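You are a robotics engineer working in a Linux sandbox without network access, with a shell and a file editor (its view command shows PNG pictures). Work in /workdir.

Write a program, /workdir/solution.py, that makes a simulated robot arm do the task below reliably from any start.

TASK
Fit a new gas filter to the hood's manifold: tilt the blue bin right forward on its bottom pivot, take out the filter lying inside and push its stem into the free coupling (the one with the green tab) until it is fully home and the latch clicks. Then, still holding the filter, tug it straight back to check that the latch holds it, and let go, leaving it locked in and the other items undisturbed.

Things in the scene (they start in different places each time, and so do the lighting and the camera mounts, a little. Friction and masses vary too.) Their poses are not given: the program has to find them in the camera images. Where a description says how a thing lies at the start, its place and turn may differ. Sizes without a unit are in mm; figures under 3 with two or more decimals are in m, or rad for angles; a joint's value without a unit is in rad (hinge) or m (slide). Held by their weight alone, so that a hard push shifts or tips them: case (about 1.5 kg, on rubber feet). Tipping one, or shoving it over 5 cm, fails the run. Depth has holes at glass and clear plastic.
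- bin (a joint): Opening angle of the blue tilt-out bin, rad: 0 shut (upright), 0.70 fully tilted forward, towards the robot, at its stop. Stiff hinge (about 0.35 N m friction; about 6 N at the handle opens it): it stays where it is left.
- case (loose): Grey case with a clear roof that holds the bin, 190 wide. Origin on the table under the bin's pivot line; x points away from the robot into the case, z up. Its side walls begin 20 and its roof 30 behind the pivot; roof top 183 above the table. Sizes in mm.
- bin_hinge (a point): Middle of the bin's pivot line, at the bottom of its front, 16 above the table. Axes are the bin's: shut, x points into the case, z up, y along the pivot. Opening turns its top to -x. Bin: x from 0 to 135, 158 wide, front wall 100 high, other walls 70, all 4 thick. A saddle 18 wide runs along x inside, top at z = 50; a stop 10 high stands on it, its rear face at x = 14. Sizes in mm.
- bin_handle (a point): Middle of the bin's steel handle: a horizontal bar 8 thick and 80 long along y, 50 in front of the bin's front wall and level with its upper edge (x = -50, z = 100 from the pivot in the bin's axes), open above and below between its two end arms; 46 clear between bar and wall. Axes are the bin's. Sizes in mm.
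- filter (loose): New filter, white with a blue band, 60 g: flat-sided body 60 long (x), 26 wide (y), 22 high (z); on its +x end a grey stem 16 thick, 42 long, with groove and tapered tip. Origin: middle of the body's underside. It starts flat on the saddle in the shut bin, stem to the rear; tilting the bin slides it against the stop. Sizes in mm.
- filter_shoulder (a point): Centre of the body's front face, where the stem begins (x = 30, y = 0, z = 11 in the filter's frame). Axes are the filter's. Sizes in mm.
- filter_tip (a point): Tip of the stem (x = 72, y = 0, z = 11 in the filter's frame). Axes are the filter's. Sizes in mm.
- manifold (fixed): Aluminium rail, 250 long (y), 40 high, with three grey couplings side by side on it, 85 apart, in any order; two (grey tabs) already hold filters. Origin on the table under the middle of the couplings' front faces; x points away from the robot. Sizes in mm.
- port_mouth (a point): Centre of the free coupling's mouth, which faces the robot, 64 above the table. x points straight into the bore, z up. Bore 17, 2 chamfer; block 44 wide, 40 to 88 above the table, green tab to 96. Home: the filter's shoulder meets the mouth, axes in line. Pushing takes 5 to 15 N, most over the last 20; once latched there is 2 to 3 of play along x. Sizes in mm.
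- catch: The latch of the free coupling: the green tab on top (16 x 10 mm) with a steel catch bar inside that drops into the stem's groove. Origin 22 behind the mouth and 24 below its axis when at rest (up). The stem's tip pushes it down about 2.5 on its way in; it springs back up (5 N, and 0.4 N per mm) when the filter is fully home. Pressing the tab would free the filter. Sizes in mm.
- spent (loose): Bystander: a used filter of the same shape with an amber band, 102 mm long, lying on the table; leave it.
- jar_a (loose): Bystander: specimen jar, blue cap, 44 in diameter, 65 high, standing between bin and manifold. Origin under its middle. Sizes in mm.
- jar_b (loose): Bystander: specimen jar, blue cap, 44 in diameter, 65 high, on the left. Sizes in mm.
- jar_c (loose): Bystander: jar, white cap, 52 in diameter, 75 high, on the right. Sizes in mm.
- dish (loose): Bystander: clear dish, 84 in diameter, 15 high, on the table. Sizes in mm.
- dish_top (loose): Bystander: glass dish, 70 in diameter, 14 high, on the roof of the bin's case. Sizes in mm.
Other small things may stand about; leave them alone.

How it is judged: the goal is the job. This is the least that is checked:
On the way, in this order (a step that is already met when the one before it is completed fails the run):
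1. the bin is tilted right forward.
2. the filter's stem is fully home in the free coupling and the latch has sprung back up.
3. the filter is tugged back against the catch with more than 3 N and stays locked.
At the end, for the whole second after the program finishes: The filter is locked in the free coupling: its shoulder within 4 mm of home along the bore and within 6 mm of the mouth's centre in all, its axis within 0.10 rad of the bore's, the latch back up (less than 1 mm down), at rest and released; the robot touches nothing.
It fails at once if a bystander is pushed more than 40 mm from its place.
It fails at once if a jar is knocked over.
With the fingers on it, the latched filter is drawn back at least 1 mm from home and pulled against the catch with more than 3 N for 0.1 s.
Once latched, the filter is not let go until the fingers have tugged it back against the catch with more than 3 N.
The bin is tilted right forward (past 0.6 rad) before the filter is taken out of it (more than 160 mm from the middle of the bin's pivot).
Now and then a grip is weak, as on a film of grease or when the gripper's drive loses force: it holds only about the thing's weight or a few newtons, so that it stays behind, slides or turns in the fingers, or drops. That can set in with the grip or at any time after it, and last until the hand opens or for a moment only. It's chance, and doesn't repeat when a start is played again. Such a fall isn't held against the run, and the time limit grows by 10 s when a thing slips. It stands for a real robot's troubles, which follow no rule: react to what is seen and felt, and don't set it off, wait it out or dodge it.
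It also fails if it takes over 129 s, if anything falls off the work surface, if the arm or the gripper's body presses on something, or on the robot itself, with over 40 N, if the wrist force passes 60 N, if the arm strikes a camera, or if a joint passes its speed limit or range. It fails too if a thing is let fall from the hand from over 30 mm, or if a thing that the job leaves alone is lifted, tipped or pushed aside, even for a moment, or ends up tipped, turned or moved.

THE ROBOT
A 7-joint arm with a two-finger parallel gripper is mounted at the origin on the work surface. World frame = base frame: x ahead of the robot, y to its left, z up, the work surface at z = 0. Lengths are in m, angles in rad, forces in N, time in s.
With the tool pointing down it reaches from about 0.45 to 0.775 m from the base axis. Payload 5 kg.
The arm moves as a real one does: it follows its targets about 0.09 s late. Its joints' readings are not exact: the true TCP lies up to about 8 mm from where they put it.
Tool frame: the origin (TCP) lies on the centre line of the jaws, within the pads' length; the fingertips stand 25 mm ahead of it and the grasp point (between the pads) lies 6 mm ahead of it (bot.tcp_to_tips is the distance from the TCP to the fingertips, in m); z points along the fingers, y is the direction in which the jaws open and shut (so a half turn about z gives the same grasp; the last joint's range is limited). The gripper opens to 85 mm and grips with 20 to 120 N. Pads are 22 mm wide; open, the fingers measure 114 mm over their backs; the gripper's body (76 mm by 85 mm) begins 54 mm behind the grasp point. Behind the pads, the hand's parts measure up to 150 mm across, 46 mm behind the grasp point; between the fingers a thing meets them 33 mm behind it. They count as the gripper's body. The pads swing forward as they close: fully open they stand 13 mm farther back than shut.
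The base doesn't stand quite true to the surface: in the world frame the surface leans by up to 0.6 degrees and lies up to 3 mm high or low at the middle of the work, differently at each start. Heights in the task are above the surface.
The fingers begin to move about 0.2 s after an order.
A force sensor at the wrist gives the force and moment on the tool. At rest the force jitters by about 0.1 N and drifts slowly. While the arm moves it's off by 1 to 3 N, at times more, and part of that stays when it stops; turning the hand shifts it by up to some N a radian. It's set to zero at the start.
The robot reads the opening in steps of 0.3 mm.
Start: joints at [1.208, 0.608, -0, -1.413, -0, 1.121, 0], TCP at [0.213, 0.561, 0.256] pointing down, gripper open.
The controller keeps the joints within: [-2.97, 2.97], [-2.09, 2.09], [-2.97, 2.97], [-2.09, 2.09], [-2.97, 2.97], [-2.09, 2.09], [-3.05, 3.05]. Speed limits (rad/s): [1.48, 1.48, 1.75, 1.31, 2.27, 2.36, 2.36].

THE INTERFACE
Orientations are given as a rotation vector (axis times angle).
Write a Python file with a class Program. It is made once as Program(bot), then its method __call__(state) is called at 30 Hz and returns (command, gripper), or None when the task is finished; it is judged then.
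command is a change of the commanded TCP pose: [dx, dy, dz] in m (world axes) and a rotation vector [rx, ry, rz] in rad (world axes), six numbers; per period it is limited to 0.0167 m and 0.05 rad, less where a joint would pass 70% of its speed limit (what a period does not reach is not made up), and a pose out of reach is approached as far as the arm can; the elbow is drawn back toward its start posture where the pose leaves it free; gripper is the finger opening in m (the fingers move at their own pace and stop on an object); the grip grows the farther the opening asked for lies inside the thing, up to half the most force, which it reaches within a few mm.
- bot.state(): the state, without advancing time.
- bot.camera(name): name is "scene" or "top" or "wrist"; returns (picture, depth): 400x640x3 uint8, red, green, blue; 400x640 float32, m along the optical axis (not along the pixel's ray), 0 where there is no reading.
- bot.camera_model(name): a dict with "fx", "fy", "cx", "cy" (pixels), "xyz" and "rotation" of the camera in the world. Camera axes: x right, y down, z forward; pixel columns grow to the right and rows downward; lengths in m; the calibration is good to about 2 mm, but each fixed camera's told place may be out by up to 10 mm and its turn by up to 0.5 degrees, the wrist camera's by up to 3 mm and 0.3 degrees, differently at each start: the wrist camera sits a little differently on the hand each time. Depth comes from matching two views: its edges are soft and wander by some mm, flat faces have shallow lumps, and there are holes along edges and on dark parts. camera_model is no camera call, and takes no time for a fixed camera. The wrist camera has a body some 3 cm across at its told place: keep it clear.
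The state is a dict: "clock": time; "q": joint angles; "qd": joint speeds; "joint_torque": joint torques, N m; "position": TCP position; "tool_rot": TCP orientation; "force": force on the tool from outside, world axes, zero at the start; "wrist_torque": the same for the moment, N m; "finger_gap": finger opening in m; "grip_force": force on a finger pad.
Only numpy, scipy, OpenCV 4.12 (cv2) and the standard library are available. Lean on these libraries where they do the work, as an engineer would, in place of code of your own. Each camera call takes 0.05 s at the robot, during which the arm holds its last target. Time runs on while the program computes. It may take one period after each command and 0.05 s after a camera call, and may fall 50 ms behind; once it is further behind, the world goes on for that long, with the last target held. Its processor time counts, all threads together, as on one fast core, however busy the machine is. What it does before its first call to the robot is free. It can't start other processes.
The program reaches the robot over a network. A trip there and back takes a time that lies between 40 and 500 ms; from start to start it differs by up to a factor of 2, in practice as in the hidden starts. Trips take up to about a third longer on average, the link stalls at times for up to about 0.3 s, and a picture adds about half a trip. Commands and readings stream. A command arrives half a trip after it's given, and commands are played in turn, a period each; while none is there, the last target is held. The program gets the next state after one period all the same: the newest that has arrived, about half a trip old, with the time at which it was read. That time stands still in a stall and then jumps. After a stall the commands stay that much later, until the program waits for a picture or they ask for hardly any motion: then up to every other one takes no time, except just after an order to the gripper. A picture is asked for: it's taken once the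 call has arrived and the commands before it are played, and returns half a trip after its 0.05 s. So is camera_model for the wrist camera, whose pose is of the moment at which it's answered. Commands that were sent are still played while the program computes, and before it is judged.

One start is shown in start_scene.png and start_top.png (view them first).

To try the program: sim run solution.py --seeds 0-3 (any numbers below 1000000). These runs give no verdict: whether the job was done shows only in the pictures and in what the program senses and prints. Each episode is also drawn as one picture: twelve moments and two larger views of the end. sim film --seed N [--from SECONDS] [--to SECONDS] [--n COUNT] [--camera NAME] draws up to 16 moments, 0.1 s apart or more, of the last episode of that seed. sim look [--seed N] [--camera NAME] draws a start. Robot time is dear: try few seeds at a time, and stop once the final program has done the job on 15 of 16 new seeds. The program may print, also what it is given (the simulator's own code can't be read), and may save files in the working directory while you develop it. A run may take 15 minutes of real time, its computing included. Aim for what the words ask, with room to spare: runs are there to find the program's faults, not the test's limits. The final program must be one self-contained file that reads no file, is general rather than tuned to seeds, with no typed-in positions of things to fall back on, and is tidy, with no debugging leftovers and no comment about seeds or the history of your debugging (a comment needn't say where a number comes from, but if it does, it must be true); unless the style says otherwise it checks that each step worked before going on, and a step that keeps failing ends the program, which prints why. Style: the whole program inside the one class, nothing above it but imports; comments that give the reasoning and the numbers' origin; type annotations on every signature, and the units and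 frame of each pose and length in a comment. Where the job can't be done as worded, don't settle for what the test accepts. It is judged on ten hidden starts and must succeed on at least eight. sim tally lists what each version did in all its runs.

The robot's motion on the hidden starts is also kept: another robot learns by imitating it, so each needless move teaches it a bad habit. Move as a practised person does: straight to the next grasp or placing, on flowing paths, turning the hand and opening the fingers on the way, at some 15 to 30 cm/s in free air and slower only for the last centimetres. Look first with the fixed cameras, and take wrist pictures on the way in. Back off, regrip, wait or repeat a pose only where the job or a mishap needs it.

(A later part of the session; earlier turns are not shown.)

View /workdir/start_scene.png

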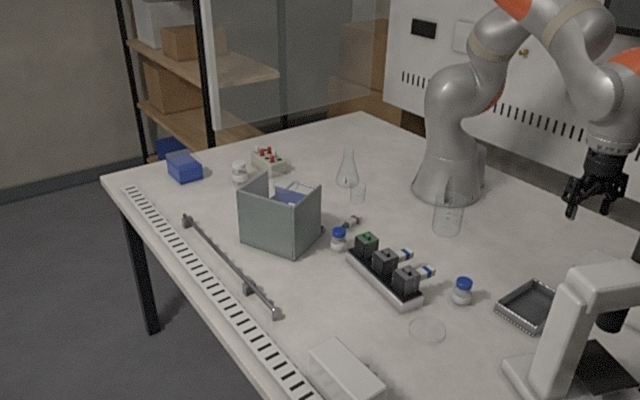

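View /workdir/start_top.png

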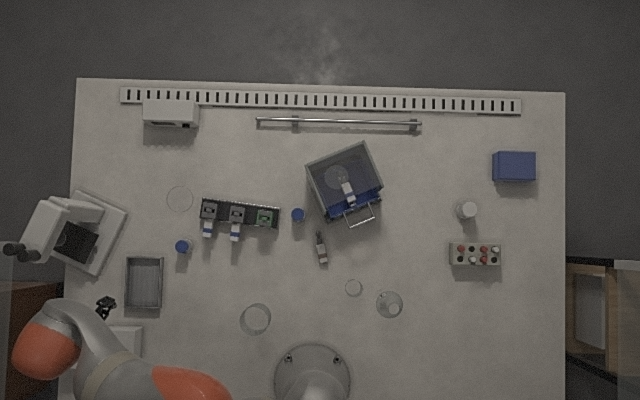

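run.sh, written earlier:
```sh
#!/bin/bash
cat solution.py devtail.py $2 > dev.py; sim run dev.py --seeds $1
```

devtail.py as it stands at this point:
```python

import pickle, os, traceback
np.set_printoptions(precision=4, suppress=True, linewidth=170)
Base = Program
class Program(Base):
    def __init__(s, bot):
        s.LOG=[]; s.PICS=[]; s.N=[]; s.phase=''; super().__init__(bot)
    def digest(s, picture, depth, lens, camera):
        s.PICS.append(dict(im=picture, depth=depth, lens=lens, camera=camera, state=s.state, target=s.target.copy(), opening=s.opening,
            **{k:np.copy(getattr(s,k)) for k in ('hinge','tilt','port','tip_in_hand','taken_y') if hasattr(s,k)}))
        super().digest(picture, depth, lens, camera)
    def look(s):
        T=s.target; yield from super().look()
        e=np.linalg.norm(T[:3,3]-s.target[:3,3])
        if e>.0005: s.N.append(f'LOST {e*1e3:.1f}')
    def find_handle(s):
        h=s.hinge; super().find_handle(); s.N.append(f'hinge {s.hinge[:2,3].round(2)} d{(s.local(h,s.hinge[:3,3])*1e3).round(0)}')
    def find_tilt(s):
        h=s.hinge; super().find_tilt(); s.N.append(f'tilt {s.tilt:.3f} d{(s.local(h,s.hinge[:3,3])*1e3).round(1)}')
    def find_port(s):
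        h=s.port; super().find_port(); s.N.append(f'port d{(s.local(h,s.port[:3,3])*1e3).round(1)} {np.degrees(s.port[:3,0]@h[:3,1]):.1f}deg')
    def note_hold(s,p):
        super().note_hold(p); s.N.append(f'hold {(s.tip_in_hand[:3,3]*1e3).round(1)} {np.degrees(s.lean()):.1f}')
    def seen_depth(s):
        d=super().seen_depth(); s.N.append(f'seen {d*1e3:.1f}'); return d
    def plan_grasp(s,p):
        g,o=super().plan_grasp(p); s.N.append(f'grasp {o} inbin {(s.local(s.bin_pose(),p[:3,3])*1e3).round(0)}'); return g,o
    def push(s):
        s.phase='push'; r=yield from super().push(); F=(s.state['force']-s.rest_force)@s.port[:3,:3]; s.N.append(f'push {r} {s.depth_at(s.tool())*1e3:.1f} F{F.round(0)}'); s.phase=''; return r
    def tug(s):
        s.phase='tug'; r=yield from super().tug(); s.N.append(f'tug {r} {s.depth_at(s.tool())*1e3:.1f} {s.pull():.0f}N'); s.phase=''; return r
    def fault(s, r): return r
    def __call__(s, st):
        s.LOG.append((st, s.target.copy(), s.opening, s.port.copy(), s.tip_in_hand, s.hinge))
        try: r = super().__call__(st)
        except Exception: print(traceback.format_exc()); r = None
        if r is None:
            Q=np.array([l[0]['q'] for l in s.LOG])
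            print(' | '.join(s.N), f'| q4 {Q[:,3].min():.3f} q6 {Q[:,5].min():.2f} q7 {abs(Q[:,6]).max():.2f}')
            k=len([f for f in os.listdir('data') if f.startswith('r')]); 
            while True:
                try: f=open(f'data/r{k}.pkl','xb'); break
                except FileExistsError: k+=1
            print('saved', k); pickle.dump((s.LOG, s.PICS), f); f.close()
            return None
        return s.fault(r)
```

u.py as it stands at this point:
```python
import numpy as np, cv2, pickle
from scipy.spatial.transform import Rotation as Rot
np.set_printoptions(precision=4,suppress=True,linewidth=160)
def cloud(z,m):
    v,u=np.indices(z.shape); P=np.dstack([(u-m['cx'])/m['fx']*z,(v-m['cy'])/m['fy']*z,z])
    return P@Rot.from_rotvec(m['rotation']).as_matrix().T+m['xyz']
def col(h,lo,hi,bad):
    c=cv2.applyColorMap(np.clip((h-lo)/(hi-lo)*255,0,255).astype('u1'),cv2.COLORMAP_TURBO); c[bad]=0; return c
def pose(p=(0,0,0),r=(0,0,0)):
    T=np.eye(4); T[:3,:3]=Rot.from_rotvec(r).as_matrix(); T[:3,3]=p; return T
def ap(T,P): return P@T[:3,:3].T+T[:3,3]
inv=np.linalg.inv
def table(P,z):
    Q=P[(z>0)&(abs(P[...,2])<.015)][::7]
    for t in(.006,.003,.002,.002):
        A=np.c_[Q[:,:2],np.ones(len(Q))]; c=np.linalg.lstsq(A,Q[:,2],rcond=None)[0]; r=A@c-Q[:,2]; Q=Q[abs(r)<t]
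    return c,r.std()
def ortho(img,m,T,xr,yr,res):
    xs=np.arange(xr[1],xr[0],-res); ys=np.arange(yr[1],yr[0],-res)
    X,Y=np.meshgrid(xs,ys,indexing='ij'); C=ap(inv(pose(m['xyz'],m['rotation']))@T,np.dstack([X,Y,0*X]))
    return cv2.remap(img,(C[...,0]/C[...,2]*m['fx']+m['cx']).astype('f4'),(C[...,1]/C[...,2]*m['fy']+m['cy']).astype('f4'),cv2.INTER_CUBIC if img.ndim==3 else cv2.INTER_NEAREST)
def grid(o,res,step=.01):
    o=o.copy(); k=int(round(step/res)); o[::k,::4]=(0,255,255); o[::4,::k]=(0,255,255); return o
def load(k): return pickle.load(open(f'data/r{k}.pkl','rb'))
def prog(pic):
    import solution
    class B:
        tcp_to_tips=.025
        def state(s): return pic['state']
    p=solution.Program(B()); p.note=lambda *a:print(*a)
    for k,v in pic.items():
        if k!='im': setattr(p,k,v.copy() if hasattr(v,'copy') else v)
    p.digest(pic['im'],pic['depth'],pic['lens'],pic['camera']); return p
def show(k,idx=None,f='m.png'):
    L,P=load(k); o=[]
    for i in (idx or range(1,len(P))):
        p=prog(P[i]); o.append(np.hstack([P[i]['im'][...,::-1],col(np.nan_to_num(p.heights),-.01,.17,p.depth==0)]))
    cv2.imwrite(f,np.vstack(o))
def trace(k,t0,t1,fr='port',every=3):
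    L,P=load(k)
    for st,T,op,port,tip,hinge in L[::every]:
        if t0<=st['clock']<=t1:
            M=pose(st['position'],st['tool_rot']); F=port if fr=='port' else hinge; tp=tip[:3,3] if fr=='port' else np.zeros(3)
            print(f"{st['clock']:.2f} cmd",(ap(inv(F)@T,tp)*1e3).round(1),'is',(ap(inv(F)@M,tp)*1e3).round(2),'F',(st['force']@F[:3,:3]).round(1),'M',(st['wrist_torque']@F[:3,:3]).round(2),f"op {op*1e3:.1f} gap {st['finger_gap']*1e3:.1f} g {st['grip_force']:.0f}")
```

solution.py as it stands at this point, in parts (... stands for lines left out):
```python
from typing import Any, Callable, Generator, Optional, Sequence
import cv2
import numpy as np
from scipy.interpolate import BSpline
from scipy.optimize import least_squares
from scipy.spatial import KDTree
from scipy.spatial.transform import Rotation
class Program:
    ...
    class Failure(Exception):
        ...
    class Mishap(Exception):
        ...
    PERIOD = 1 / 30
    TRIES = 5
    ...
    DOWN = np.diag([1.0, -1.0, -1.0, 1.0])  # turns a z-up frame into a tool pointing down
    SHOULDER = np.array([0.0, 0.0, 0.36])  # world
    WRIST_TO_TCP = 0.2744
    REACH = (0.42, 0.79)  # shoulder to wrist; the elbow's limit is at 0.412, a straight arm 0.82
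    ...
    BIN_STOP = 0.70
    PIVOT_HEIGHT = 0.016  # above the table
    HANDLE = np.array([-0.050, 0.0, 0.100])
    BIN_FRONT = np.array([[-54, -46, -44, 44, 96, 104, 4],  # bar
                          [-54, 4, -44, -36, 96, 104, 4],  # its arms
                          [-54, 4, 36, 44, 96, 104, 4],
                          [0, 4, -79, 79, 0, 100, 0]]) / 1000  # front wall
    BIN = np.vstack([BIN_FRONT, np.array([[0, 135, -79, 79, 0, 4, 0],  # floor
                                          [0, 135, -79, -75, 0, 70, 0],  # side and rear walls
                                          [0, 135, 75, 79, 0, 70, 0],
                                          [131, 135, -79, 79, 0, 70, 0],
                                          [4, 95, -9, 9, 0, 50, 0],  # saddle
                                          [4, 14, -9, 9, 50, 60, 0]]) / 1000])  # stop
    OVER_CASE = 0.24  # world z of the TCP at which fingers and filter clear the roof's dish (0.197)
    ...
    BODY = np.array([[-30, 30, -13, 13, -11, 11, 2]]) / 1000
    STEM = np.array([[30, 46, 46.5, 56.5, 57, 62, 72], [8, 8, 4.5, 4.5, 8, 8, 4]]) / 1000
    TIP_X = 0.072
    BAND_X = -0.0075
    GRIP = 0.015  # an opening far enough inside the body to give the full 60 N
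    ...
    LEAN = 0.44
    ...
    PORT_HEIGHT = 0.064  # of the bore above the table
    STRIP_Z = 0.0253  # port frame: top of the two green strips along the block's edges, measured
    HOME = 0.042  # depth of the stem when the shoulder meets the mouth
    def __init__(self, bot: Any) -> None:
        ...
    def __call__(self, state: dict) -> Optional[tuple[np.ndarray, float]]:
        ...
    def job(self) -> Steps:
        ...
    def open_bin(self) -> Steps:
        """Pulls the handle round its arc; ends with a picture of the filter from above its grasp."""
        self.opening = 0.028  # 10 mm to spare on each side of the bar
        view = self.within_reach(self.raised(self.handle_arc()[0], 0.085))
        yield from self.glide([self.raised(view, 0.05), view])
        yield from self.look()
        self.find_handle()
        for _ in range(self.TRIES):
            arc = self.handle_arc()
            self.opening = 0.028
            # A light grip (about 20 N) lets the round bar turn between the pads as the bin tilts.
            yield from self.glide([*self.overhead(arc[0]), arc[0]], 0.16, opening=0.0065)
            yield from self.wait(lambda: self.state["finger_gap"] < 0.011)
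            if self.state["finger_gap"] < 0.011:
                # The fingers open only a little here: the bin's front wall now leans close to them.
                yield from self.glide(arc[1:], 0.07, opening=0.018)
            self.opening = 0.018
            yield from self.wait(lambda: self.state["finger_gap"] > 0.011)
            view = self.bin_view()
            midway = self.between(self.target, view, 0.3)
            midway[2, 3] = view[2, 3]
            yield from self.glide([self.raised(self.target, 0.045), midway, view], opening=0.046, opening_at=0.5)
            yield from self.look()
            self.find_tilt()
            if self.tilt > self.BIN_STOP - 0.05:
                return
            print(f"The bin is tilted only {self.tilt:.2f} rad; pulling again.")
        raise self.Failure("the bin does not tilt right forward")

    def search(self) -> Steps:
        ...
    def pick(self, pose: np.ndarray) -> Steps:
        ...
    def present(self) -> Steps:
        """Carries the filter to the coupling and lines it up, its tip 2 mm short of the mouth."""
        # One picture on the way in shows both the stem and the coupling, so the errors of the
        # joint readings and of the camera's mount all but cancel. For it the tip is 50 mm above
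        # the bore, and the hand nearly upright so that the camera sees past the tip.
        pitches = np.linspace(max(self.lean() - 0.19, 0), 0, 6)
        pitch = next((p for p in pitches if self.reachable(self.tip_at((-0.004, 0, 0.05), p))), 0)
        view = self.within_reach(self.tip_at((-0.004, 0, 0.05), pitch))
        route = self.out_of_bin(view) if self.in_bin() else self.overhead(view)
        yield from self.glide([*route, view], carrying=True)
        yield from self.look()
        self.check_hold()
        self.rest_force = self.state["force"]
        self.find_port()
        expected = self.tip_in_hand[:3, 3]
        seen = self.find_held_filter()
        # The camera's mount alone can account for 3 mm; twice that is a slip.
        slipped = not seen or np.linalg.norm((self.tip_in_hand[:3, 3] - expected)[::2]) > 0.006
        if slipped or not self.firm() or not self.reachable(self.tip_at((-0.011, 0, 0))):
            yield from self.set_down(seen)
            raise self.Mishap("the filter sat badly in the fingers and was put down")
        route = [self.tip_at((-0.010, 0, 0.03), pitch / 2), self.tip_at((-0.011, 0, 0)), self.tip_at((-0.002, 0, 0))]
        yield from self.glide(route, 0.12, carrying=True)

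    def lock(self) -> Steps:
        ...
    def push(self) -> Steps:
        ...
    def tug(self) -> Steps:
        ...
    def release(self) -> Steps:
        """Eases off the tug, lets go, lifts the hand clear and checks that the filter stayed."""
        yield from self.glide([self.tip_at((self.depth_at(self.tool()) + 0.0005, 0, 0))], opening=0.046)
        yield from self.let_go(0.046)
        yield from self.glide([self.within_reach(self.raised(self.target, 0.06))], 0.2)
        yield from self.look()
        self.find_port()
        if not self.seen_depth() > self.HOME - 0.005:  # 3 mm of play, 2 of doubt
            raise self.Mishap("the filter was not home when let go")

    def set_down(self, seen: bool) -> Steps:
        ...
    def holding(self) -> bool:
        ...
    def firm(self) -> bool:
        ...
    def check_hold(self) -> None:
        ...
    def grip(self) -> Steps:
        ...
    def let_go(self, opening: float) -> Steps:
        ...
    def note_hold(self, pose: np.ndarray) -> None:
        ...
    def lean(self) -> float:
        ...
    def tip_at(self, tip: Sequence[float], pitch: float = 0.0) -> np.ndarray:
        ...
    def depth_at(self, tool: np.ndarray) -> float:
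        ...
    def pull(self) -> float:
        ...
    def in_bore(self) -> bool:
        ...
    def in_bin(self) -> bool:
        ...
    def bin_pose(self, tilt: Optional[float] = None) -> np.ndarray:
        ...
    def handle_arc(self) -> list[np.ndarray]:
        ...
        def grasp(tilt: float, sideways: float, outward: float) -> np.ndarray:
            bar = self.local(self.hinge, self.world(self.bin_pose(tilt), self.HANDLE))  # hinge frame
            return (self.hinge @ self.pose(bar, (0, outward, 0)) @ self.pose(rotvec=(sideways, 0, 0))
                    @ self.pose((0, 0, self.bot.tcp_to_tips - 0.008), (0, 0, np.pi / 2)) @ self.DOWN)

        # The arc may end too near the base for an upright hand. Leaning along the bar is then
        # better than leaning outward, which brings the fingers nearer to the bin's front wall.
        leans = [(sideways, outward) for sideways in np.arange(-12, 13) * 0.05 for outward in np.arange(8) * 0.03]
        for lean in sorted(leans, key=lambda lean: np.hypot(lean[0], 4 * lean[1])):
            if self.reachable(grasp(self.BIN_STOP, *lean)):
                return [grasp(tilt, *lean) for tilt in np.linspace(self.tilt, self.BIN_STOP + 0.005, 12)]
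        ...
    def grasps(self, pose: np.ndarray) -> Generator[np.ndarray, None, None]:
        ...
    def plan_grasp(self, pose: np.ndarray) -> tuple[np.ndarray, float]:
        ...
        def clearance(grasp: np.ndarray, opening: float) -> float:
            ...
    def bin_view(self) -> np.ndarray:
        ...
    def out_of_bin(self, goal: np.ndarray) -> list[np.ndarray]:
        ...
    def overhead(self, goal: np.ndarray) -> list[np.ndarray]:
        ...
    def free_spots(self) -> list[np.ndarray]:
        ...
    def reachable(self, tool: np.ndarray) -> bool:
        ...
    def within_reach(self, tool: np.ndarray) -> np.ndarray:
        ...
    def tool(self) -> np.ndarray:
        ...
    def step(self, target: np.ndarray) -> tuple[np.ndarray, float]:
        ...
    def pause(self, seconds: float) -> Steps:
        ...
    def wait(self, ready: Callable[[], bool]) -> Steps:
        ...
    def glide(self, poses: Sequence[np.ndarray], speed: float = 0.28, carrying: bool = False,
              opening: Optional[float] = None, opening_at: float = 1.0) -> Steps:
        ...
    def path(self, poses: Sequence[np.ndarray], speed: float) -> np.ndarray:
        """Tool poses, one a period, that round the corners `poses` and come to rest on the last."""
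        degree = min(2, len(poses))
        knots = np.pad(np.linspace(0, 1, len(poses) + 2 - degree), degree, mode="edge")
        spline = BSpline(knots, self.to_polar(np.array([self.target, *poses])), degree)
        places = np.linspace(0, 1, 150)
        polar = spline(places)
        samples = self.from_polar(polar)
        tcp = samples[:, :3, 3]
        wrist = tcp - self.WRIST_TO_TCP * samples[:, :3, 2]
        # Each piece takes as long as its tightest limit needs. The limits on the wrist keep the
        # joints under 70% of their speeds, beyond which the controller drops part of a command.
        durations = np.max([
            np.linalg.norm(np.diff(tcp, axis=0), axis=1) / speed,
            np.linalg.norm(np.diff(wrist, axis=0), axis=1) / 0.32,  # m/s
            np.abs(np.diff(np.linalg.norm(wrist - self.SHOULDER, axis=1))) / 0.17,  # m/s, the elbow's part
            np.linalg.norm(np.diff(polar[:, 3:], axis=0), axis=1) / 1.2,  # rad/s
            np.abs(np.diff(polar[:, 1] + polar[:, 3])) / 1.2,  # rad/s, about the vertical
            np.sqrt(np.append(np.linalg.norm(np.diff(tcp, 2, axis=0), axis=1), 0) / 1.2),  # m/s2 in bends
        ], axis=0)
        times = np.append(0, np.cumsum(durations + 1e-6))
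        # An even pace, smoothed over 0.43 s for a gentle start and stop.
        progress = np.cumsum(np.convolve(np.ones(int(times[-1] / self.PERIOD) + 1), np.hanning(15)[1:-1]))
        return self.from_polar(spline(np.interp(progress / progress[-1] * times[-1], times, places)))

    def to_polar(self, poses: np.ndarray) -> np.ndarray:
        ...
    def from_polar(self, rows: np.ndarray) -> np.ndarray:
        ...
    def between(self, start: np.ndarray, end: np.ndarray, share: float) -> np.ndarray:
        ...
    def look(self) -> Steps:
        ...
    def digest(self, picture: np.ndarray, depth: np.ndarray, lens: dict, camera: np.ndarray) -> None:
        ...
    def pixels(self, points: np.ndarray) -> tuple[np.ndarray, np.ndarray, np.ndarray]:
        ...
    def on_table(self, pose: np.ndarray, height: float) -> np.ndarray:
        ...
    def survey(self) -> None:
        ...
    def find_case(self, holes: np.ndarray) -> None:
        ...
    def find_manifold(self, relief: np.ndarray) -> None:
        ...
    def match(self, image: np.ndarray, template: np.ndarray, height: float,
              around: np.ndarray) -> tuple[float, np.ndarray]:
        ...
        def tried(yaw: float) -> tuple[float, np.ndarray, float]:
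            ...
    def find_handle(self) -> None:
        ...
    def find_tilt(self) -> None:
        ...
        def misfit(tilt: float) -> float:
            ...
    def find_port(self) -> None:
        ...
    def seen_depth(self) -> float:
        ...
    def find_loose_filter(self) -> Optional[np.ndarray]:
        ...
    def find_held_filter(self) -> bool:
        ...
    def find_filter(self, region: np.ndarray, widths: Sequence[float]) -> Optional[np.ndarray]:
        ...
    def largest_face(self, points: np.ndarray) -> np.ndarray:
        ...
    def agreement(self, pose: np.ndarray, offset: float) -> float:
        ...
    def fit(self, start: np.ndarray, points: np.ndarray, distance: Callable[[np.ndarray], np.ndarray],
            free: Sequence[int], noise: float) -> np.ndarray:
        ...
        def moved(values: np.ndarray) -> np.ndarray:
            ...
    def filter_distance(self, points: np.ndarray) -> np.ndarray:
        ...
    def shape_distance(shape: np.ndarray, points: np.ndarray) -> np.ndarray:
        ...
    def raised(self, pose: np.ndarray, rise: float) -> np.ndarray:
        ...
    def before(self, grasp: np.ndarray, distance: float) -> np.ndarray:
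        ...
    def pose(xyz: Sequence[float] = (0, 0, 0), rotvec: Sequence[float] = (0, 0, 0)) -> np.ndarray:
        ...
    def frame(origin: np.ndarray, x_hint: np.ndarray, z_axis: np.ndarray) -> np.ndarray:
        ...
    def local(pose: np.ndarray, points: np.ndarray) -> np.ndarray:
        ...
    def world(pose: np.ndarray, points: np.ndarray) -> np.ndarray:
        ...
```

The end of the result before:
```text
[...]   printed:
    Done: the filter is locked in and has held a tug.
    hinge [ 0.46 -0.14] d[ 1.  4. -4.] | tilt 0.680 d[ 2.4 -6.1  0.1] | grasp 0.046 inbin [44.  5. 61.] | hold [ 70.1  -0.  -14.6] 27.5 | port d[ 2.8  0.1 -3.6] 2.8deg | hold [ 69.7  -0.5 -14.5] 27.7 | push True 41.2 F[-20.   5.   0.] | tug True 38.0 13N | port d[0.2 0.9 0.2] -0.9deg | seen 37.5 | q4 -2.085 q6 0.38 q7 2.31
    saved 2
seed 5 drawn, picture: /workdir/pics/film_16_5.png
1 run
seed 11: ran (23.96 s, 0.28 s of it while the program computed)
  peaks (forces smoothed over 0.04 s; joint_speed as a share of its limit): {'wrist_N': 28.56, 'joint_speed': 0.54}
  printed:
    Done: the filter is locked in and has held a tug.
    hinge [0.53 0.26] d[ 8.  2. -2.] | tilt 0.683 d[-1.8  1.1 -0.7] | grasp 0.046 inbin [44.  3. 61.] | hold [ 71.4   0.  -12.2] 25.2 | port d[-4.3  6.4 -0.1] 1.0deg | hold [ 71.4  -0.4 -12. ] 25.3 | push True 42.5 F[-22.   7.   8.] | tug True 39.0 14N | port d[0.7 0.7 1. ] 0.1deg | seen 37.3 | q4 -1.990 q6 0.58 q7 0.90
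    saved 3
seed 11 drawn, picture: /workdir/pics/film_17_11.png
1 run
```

```bash
cd /workdir; cat > t6.py <<'E'
from u import *
L,P=load(2)
print([(round(l[0]['clock'],1),round(l[0]['q'][3],3)) for l in L[::4] if l[0]['q'][3]<-2.06])
trace(2,4.5,9.5,'hinge',4)
for k in (2,3):
    L,P=load(k); p=prog(P[-1]); p.find_port()
    Q=p.local(p.port,p.points[p.blue&p.solid]); 
    for y0 in (0,*p.taken_y):
        q=Q[(abs(Q[:,1]-y0)<.009)&(Q[:,0]>-.1)&(abs(Q[:,2])<.03)]
        if len(q): print(y0,np.percentile(q[:,0],[1,5,50,95,99])*1e3,np.median(q[:,2])*1e3)
show(2)
E
python3 t6.py; sim film --seed 5 --from 5 --to 16 --n 12
```

View /workdir/m.png

```text
[(8.1, np.float64(-2.06)), (8.2, np.float64(-2.064)), (8.4, np.float64(-2.066)), (8.5, np.float64(-2.066)), (8.6, np.float64(-2.066)), (8.8, np.float64(-2.066)), (8.9, np.float64(-2.066)), (9.0, np.float64(-2.068)), (9.2, np.float64(-2.07)), (9.3, np.float64(-2.072)), (9.4, np.float64(-2.077)), (9.6, np.float64(-2.081)), (9.7, np.float64(-2.084)), (9.8, np.float64(-2.085)), (10.0, np.float64(-2.083)), (10.1, np.float64(-2.077)), (10.2, np.float64(-2.069))]
4.91 cmd [-50.9  -5.7 205.6] is [-50.95  -5.72 205.61] F [ 0.3 -0.9  0.2] M [-0.29 -0.08  0.04] op 28.0 gap 28.1 g 0
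5.04 cmd [-50.4  -4.3 205.6] is [-50.93  -5.7  205.61] F [ 0.4 -0.8  0.3] M [-0.29 -0.07  0.03] op 28.0 gap 28.1 g 0
5.17 cmd [-50.1  -3.8 198.5] is [-50.92  -5.66 205.61] F [ 0.4 -0.9  0.5] M [-0.29 -0.06  0.04] op 28.0 gap 28.1 g 0
5.31 cmd [-49.8  -3.6 178.3] is [-50.83  -5.51 205.61] F [ 1.  -0.6  0.1] M [-0.27 -0.1   0.03] op 28.0 gap 28.1 g 0
5.44 cmd [-49.7  -3.7 157.7] is [-50.29  -4.31 204.74] F [-0.1 -1.   0.7] M [-0.31 -0.05  0.03] op 28.0 gap 28.1 g 0
5.55 cmd [-49.6  -3.9 137.3] is [-49.93  -3.89 197.44] F [ 0.9 -0.8  1.3] M [-0.29 -0.07  0.02] op 28.0 gap 28.1 g 0
5.71 cmd [-49.5  -4.1 121.8] is [-49.71  -3.69 177.91] F [ 0.3 -1.   1.7] M [-0.35 -0.06  0.05] op 28.0 gap 28.1 g 0
5.84 cmd [-49.5  -4.2 116.7] is [-49.59  -3.76 157.87] F [-0.1 -0.8  1.7] M [-0.33 -0.03  0.03] op 6.5 gap 28.1 g 0
5.97 cmd [-49.5  -4.2 116.5] is [-49.54  -3.93 138.88] F [-0.7 -1.3  0.1] M [-0.33 -0.04  0.02] op 6.5 gap 28.1 g 0
6.11 cmd [-49.5  -4.2 116.5] is [-49.6   -4.08 122.53] F [ 0.  -0.5 -1.6] M [-0.35 -0.02  0.02] op 6.5 gap 28.1 g 0
6.24 cmd [-49.5  -4.2 116.5] is [-49.61  -4.16 117.04] F [ 0.  -0.7 -0.5] M [-0.33 -0.05  0.02] op 6.5 gap 28.1 g 0
6.37 cmd [-49.5  -4.2 116.5] is [-49.52  -4.19 116.48] F [ 0.1 -0.7 -0. ] M [-0.33 -0.04  0.02] op 6.5 gap 13.4 g 0
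6.49 cmd [-49.6  -4.2 116.4] is [-49.68  -4.15 116.48] F [-3.  -0.8  3.5] M [-0.22  0.61  0.24] op 6.5 gap 7.0 g 20
6.63 cmd [-51.6  -4.2 115.3] is [-49.68  -4.15 116.48] F [-3.  -0.7  3.4] M [-0.2   0.61  0.24] op 6.5 gap 7.0 g 20
6.77 cmd [-57.7  -4.2 111.9] is [-49.68  -4.14 116.48] F [-3.  -0.8  3.5] M [-0.2   0.61  0.24] op 6.5 gap 7.0 g 20
6.88 cmd [-65.3  -4.2 106.8] is [-49.72  -4.15 116.45] F [-1.9 -0.5  4.6] M [-0.08  0.42  0.19] op 6.5 gap 7.0 g 20
7.03 cmd [-72.6  -4.2 101. ] is [-51.39  -4.14 115.53] F [ 1.3  0.2 11.6] M [ 0.5  -0.11  0.07] op 6.5 gap 7.0 g 20
7.17 cmd [-79.3  -4.2  94.7] is [-57.51  -4.14 112.05] F [ 0.5  0.3 11.7] M [ 0.43 -0.28  0.02] op 6.5 gap 7.0 g 20
7.31 cmd [-85.5  -4.2  87.8] is [-64.97  -4.17 107.  ] F [1.1 0.4 9. ] M [ 0.37 -0.38 -0.01] op 6.5 gap 7.0 g 20
7.44 cmd [-91.1  -4.2  80.4] is [-72.18  -4.19 101.21] F [1.9 0.4 8.2] M [ 0.33 -0.51 -0.06] op 6.5 gap 7.0 g 20
7.58 cmd [-96.1  -4.2  72.6] is [-78.91  -4.2   94.85] F [2.2 0.5 6.6] M [ 0.29 -0.61 -0.05] op 6.5 gap 7.0 g 20
7.70 cmd [-100.1   -4.2   65.1] is [-84.73  -4.2   88.41] F [2.8 0.3 6.1] M [ 0.27 -0.69 -0.07] op 6.5 gap 7.0 g 20
7.83 cmd [-102.1   -4.2   60.9] is [-90.4   -4.2   81.07] F [2.3 0.6 5.7] M [ 0.25 -0.68 -0.07] op 18.0 gap 7.0 g 20
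7.97 cmd [-102.4   -4.2   60.2] is [-95.74  -4.2   72.79] F [3.3 1.2 5.3] M [ 0.22 -0.69 -0.08] op 18.0 gap 7.0 g 21
8.11 cmd [-102.4   -4.2   60.2] is [-99.74  -4.2   65.41] F [2.8 0.6 4.8] M [ 0.17 -0.62 -0.08] op 18.0 gap 7.0 g 21
8.22 cmd [-102.4   -4.2   60.2] is [-101.53   -4.23   61.56] F [3.3 0.2 3.9] M [ 0.07 -0.82 -0.09] op 18.0 gap 7.0 g 21
8.36 cmd [-102.4   -4.2   60.2] is [-102.16   -4.21   60.37] F [ 0.3 -0.7  0.2] M [-0.33 -0.04  0.03] op 18.0 gap 10.4 g 0
8.50 cmd [-102.4   -4.2   61.4] is [-102.8    -4.08   60.24] F [-7.4 -0.9  7.6] M [-0.15  1.    0.26] op 18.0 gap 17.8 g 0
8.62 cmd [-102.1   -4.    75.1] is [-102.8    -4.07   60.24] F [-7.5 -0.8  7.4] M [-0.15  1.02  0.25] op 18.0 gap 17.8 g 0
8.78 cmd [-98.3  -3.6 106.4] is [-102.81   -4.07   60.25] F [-7.4 -0.8  7.3] M [-0.14  1.03  0.26] op 18.0 gap 17.8 g 0
8.88 cmd [-89.9  -3.3 132.9] is [-102.6    -4.11   61.18] F [ 0.4 -0.7 -0.7] M [-0.35 -0.07  0.02] op 18.0 gap 18.1 g 0
9.03 cmd [-81.5  -3.1 144.9] is [-102.13   -3.93   74.66] F [-0.3 -0.8 -2.4] M [-0.34 -0.04  0.03] op 18.0 gap 18.1 g 0
9.18 cmd [-73.   -2.8 151.1] is [-97.81  -3.75 106.03] F [-0.5 -0.7  2.3] M [-0.34 -0.02  0.02] op 18.0 gap 18.1 g 0
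9.30 cmd [-64.5  -2.5 155.1] is [-90.28  -3.52 130.64] F [-0.1 -1.   2.1] M [-0.29  0.03  0.02] op 18.0 gap 18.1 g 0
9.44 cmd [-55.9  -2.1 157.8] is [-81.41  -3.17 144.45] F [-0.3 -0.2  0.7] M [-0.27  0.06  0.  ] op 46.0 gap 18.1 g 0
0 [-47.3954 -46.7858 -41.9546 -37.1788 -36.5432] 7.951517102944551
0.085 [-44.7538 -44.1768 -40.0717 -35.9976 -35.2715] 11.19630214043916
0.17 [-43.7161 -43.4821 -41.5972 -40.3227 -39.7655] 11.483964461624769
0 [-47.3223 -46.7833 -42.0949 -37.56   -36.6306] 7.544547892867242
-0.17 [-43.2574 -42.3655 -37.8452 -33.3705 -32.9281] 11.174918792910642
picture: /workdir/pics/part_0_5.png
```

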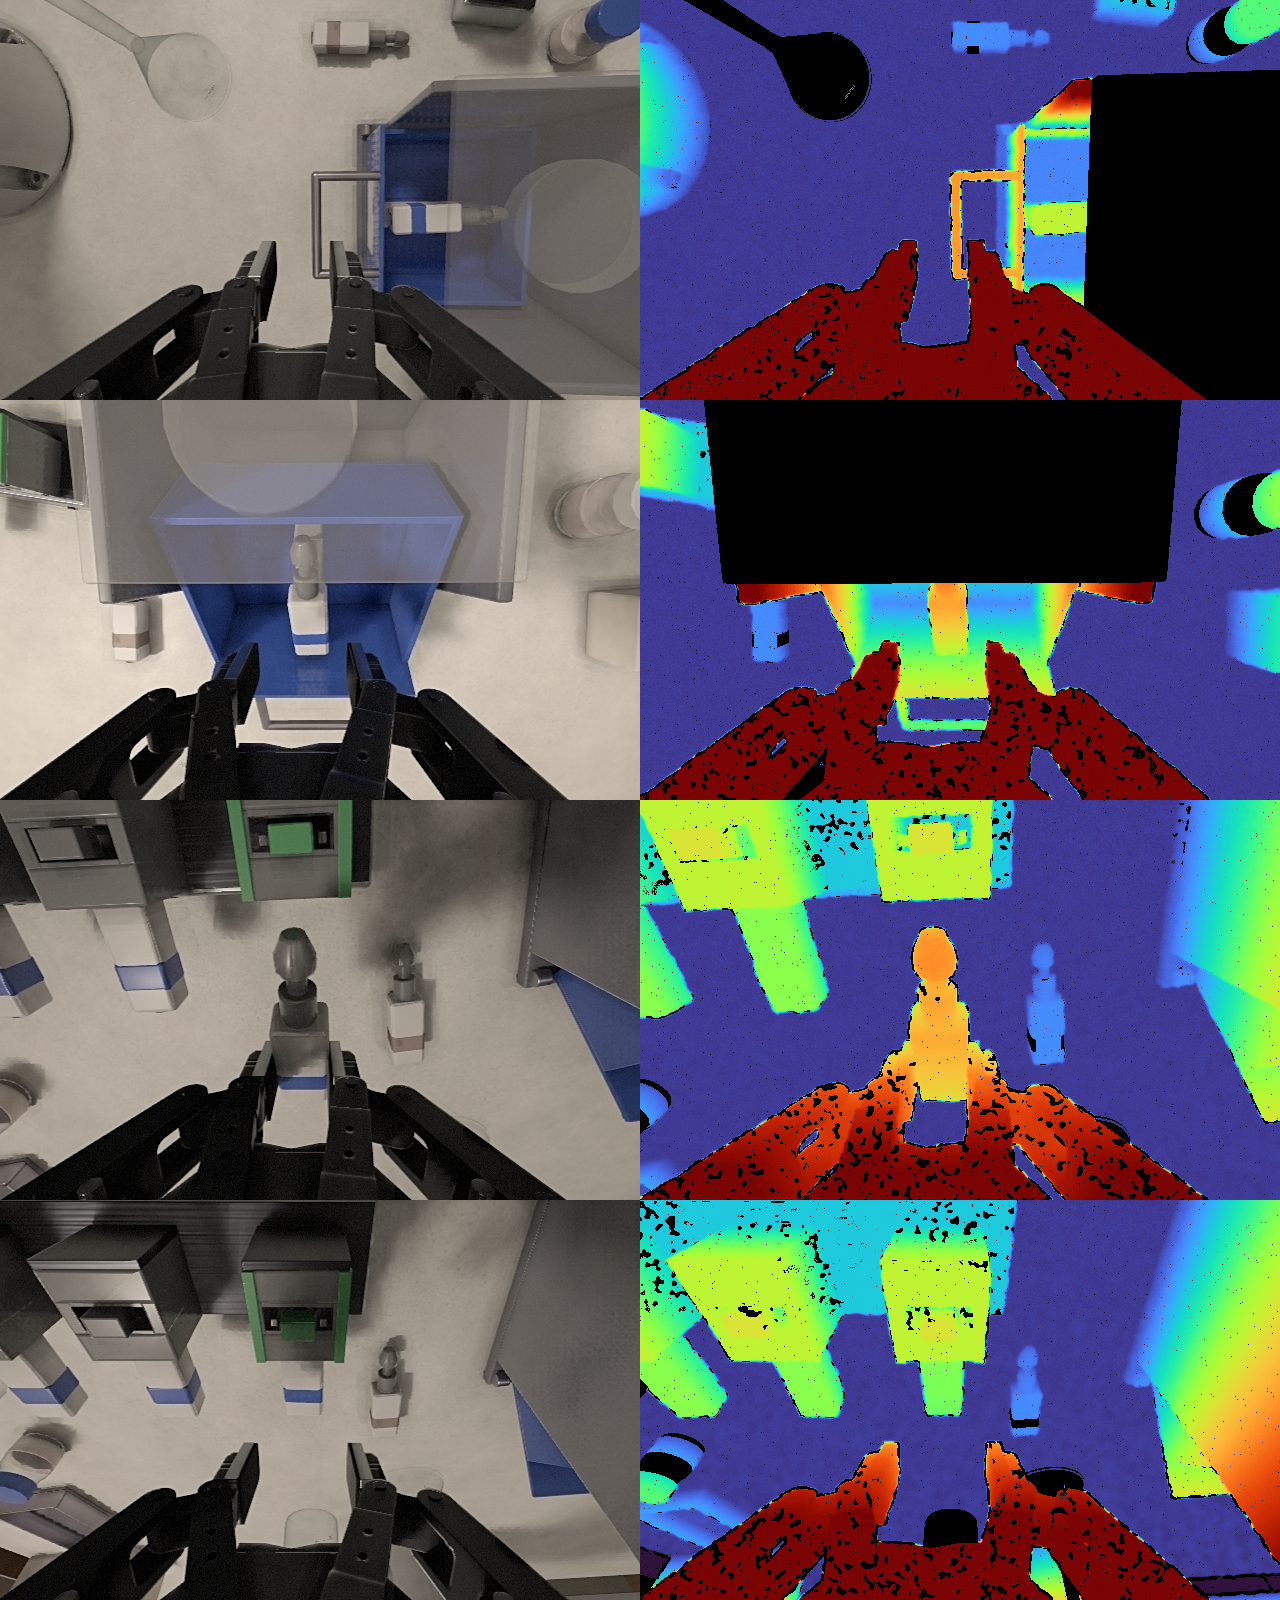

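```bash
cd /workdir; python3 - <<'E'
s=open('solution.py').read()
def rep(a,b):
    global s
    assert s.count(a)==1,a
    s=s.replace(a,b)
rep('''            yield from self.wait(lambda: self.state["finger_gap"] < 0.011)
            if self.state["finger_gap"] < 0.011:
                # The fingers open only a little here: the bin's front wall now leans close to them.
                yield from self.glide(arc[1:], 0.07, opening=0.018)
            self.opening = 0.018
            yield from self.wait(lambda: self.state["finger_gap"] > 0.011)
''','''            yield from self.wait(lambda: self.state["finger_gap"] < 0.010)
            if self.state["finger_gap"] < 0.010:
                # The fingers open only a little at the end: the front wall then leans close to them.
                yield from self.glide(arc[1:], 0.07, opening=0.013)
                yield from self.wait(lambda: self.state["finger_gap"] > 0.010)
''')
rep('''                return [grasp(tilt, *lean) for tilt in np.linspace(self.tilt, self.BIN_STOP + 0.005, 12)]''',
'''                # The bar creeps in the pads by about 2 mm (0.02 rad) on the way, so the hand goes on by that.
                return [grasp(tilt, *lean) for tilt in np.linspace(self.tilt, self.BIN_STOP + 0.02, 12)]''')
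rep('''        # The camera's mount alone can account for 3 mm; twice that is a slip.
        slipped = not seen or np.linalg.norm((self.tip_in_hand[:3, 3] - expected)[::2]) > 0.006''',
'''        # In a firm grip the tip is within about 1 mm of where it was gripped; 5 mm is a slip.
        slipped = not seen or np.linalg.norm((self.tip_in_hand[:3, 3] - expected)[::2]) > 0.005''')
rep('''        yield from self.glide([self.tip_at((self.depth_at(self.tool()) + 0.0005, 0, 0))], opening=0.046)''',
'''        # Easing off takes up the play again, so the filter is left close to home.
        yield from self.glide([self.tip_at((self.depth_at(self.tool()) + 0.0024, 0, 0))], opening=0.046)''')
rep("self.HOME - 0.005:  # 3 mm of play, 2 of doubt","self.HOME - 0.006:  # 3 mm of play, 3 of doubt")
rep('''        return self.from_polar(spline(np.interp(progress / progress[-1] * times[-1], times, places)))
''','''        targets = self.from_polar(spline(np.interp(progress / progress[-1] * times[-1], times, places)))
        # Where a rounded corner cuts inside the elbow's reach, it is pushed out again.
        arm = targets[:, :3, 3] - self.WRIST_TO_TCP * targets[:, :3, 2] - self.SHOULDER
        targets[:, :3, 3] += arm * np.maximum((self.REACH[0] - 0.002) / np.linalg.norm(arm, axis=1, keepdims=True) - 1, 0)
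        return targets
''')
open('solution.py','w').write(s)
s=open('devtail.py').read()
rep("s.N.append(f'seen {d*1e3:.1f}'); return d","""s.N.append(f'seen {d*1e3:.1f}')
        q=s.local(s.port,s.points[s.solid]); q=q[(q[:,0]>-.055)&(q[:,0]<-.02)&(abs(q[:,1])<.008)&(abs(q[:,2]-.008)<.008)]
        if len(q)>50: s.N.append(f'sag {np.polyfit(q[:,0],q[:,2],1)[0]:.3f} z{np.median(q[:,2])*1e3:.1f}')
        return d""")
open('devtail.py','w').write(s)
E
./run.sh 1-4 | grep -v picture
```

```text
seed 1: ran (23.62 s, 0.27 s of it while the program computed)
  peaks (forces smoothed over 0.04 s; joint_speed as a share of its limit): {'wrist_N': 29.57, 'joint_speed': 0.52}
  printed:
    Giving up: the green coupling's strips cannot be made out.
    hinge [ 0.51 -0.19] d[  4. -10.   7.] | tilt 0.700 d[-1.  -2.5  0.3] | grasp 0.046 inbin [44. -3. 61.] | hold [ 71.4  -0.  -12.2] 25.2 | port d[-3.8 -0.2 -1.7] 0.7deg | hold [ 71.7  -1.5 -12.2] 25.1 | push True 41.1 F[-21.  -4.   7.] | tug True 37.6 15N | q4 -1.961 q6 0.42 q7 2.13
    saved 4
seed 2: ran (24.94 s, 0.28 s of it while the program computed)
  peaks (forces smoothed over 0.04 s; joint_speed as a share of its limit): {'wrist_N': 31.36, 'joint_speed': 0.54}
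  printed:
    Done: the filter is locked in and has held a tug.
    hinge [0.53 0.28] d[-17.   1. -10.] | tilt 0.697 d[-1.7  1.1 -0.1] | grasp 0.046 inbin [44. -0. 61.] | hold [ 71.4   0.  -12.2] 25.2 | port d[1.8 4.5 1.4] 0.5deg | hold [ 70.9  -0.2 -12.4] 25.5 | push True 42.3 F[-21.   3.   8.] | tug True 38.7 15N | port d[1.2 0.8 0.9] 0.1deg | seen 39.3 | sag 0.043 z8.9 | q4 -1.804 q6 0.47 q7 1.12
    saved 5
seed 3: stopped at 42.76 s: the force at the wrist passed 60 N (42.76 s, 0.66 s of it while the program computed)
  peaks (forces smoothed over 0.04 s; joint_speed as a share of its limit): {'wrist_N': 62.01, 'joint_speed': 0.53}
  printed:
    At 18.6 s the filter sat badly in the fingers and was put down; trying again.
    At 27.0 s the filter sat badly in the fingers and was put down; trying again.
    At 35.5 s the filter sat badly in the fingers and was put down; trying again.
seed 4: stopped at 29.56 s: the force at the wrist passed 60 N (29.56 s, 0.49 s of it while the program computed)
  peaks (forces smoothed over 0.04 s; joint_speed as a share of its limit): {'wrist_N': 60.73, 'joint_speed': 0.54}
  printed:
    At 22.9 s the filter was not home when let go; trying again.
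4 run
```

```bash
cd /workdir; python3 - <<'E'
s=open('devtail.py').read()
a=s.index("    def __call__(s, st)")
s=s[:a]+'''    def __call__(s, st):
        s.LOG.append((st, s.target.copy(), s.opening, s.port.copy(), s.tip_in_hand, s.hinge))
        try: r = super().__call__(st)
        except Exception: print(traceback.format_exc()); r = None
        pickle.dump((s.LOG[-1], s.PICS), s.F); s.F.flush(); s.PICS=[]
        if s.N and (r is None or len(s.N)>3 or len(s.LOG)%90==0): print(f"  [{st['clock']:.1f}]",' | '.join(s.N)); s.N=[]
        if r is None:
            Q=np.array([l[0]['q'] for l in s.LOG])
            print(f'  q4 {Q[:,3].min():.3f} q6 {Q[:,5].min():.2f} q7 {abs(Q[:,6]).max():.2f}')
            return None
        return s.fault(r)
'''
s=s.replace("super().__init__(bot)","""super().__init__(bot)
        k=0
        while True:
            try: s.F=open(f'data/r{k}.pkl','xb'); break
            except FileExistsError: k+=1
        print('  log',k)""")
s=s.replace("if s.N and (r is None or len(s.N)>3 or len(s.LOG)%90==0)","if s.N and (r is None or len(s.LOG)%150==0)")
open('devtail.py','w').write(s)
s=open('u.py').read()
s=s.replace("def load(k): return pickle.load(open(f'data/r{k}.pkl','rb'))","""def load(k):
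    f=open(f'data/r{k}.pkl','rb'); L=[];P=[]
    while True:
        try: l,p=pickle.load(f)
        except EOFError: return L,P
        if isinstance(l,list): return l,p
        L.append(l); P+=p""")
open('u.py','w').write(s)
E
ls pics | tail -8; python3 -c "
from u import *
show(4,[3,4])"; ./run.sh 3-4
```

View /workdir/m.png

```text
look_2.png
look_3.png
look_4.png
look_5.png
look_6.png
look_7.png
look_8.png
part_0_5.png
seed 3: stopped at 46.32 s: the force at the wrist passed 60 N (46.32 s, 0.83 s of it while the program computed)
  peaks (forces smoothed over 0.04 s; joint_speed as a share of its limit): {'wrist_N': 60.36, 'joint_speed': 0.52}
  printed:
      log 6
      [6.1] hinge [ 0.51 -0.13] d[ -0.  13. -10.]
      [11.6] tilt 0.703 d[0.5 0.7 1. ] | grasp 0.046 inbin [44. -4. 61.]
      [17.1] hold [ 71.4   0.  -12.2] 25.2 | port d[-3.8  0.8 -0.4] -0.4deg
    At 18.7 s the filter sat badly in the fingers and was put down; trying again.
      [22.7] grasp 0.046 inbin [-47. 329.  30.] | hold [ 71.4   0.  -12.2] 25.2
    At 27.1 s the filter sat badly in the fingers and was put down; trying again.
      [28.7] port d[-0.1  0.1  0.3] 0.1deg | grasp 0.046 inbin [-47. 328.  31.]
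    At 30.9 s the filter left the fingers; trying again.
      [34.2] hold [ 71.4   0.  -12.2] 25.2 | grasp 0.046 inbin [-46. 327.  31.] | hold [ 71.4   0.  -12.2] 25.2
    At 39.0 s the filter sat badly in the fingers and was put down; trying again.
      [40.2] port d[0.  0.1 0. ] -0.1deg | grasp 0.046 inbin [-47. 330.  31.]
      [45.6] hold [ 71.4   0.  -12.2] 25.2 | port d[-0.2  0.  -0. ] -0.1deg
seed 4: stopped at 49.81 s: the force at the wrist passed 60 N (49.81 s, 0.74 s of it while the program computed)
  peaks (forces smoothed over 0.04 s; joint_speed as a share of its limit): {'wrist_N': 60.0, 'joint_speed': 0.54}
  printed:
      log 7
      [6.5] hinge [0.56 0.18] d[ 0.  4. -4.]
      [12.2] tilt 0.702 d[ 1.8 -0.3  0.9] | grasp 0.046 inbin [44.  0. 61.] | hold [ 71.4  -0.  -12.2] 25.2
      [17.9] port d[5.8 2.3 1.2] 1.3deg | hold [ 71.5  -0.4 -13.1] 25.5
    At 18.0 s the filter sat badly in the fingers and was put down; trying again.
      [24.3] grasp 0.046 inbin [ -52. -296.   36.] | hold [73.8 -0.  -7.1] 20.6
    At 29.7 s the filter sat badly in the fingers and was put down; trying again.
      [29.9] port d[0.4 0.7 0.3] 0.0deg
      [36.3] grasp 0.046 inbin [ -50. -296.   35.] | hold [ 71.4  -0.  -12.2] 25.2 | port d[-0.  -0.   0.1] -0.1deg | hold [ 70.3   0.2 -12. ] 25.3
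      [41.4] push True 40.1 F[-21.  -6.   4.] | tug True 36.8 12N
    At 43.2 s the filter was not home when let go; trying again.
      [48.3] port d[ 9.  -0.4  0.2] 0.3deg | seen nan | sag 0.059 z9.1 | grasp 0.046 inbin [  51. -303.   13.]
seed 3 drawn, picture: /workdir/pics/film_23_3.png
seed 4 drawn, picture: /workdir/pics/film_23_4.png
2 run
```

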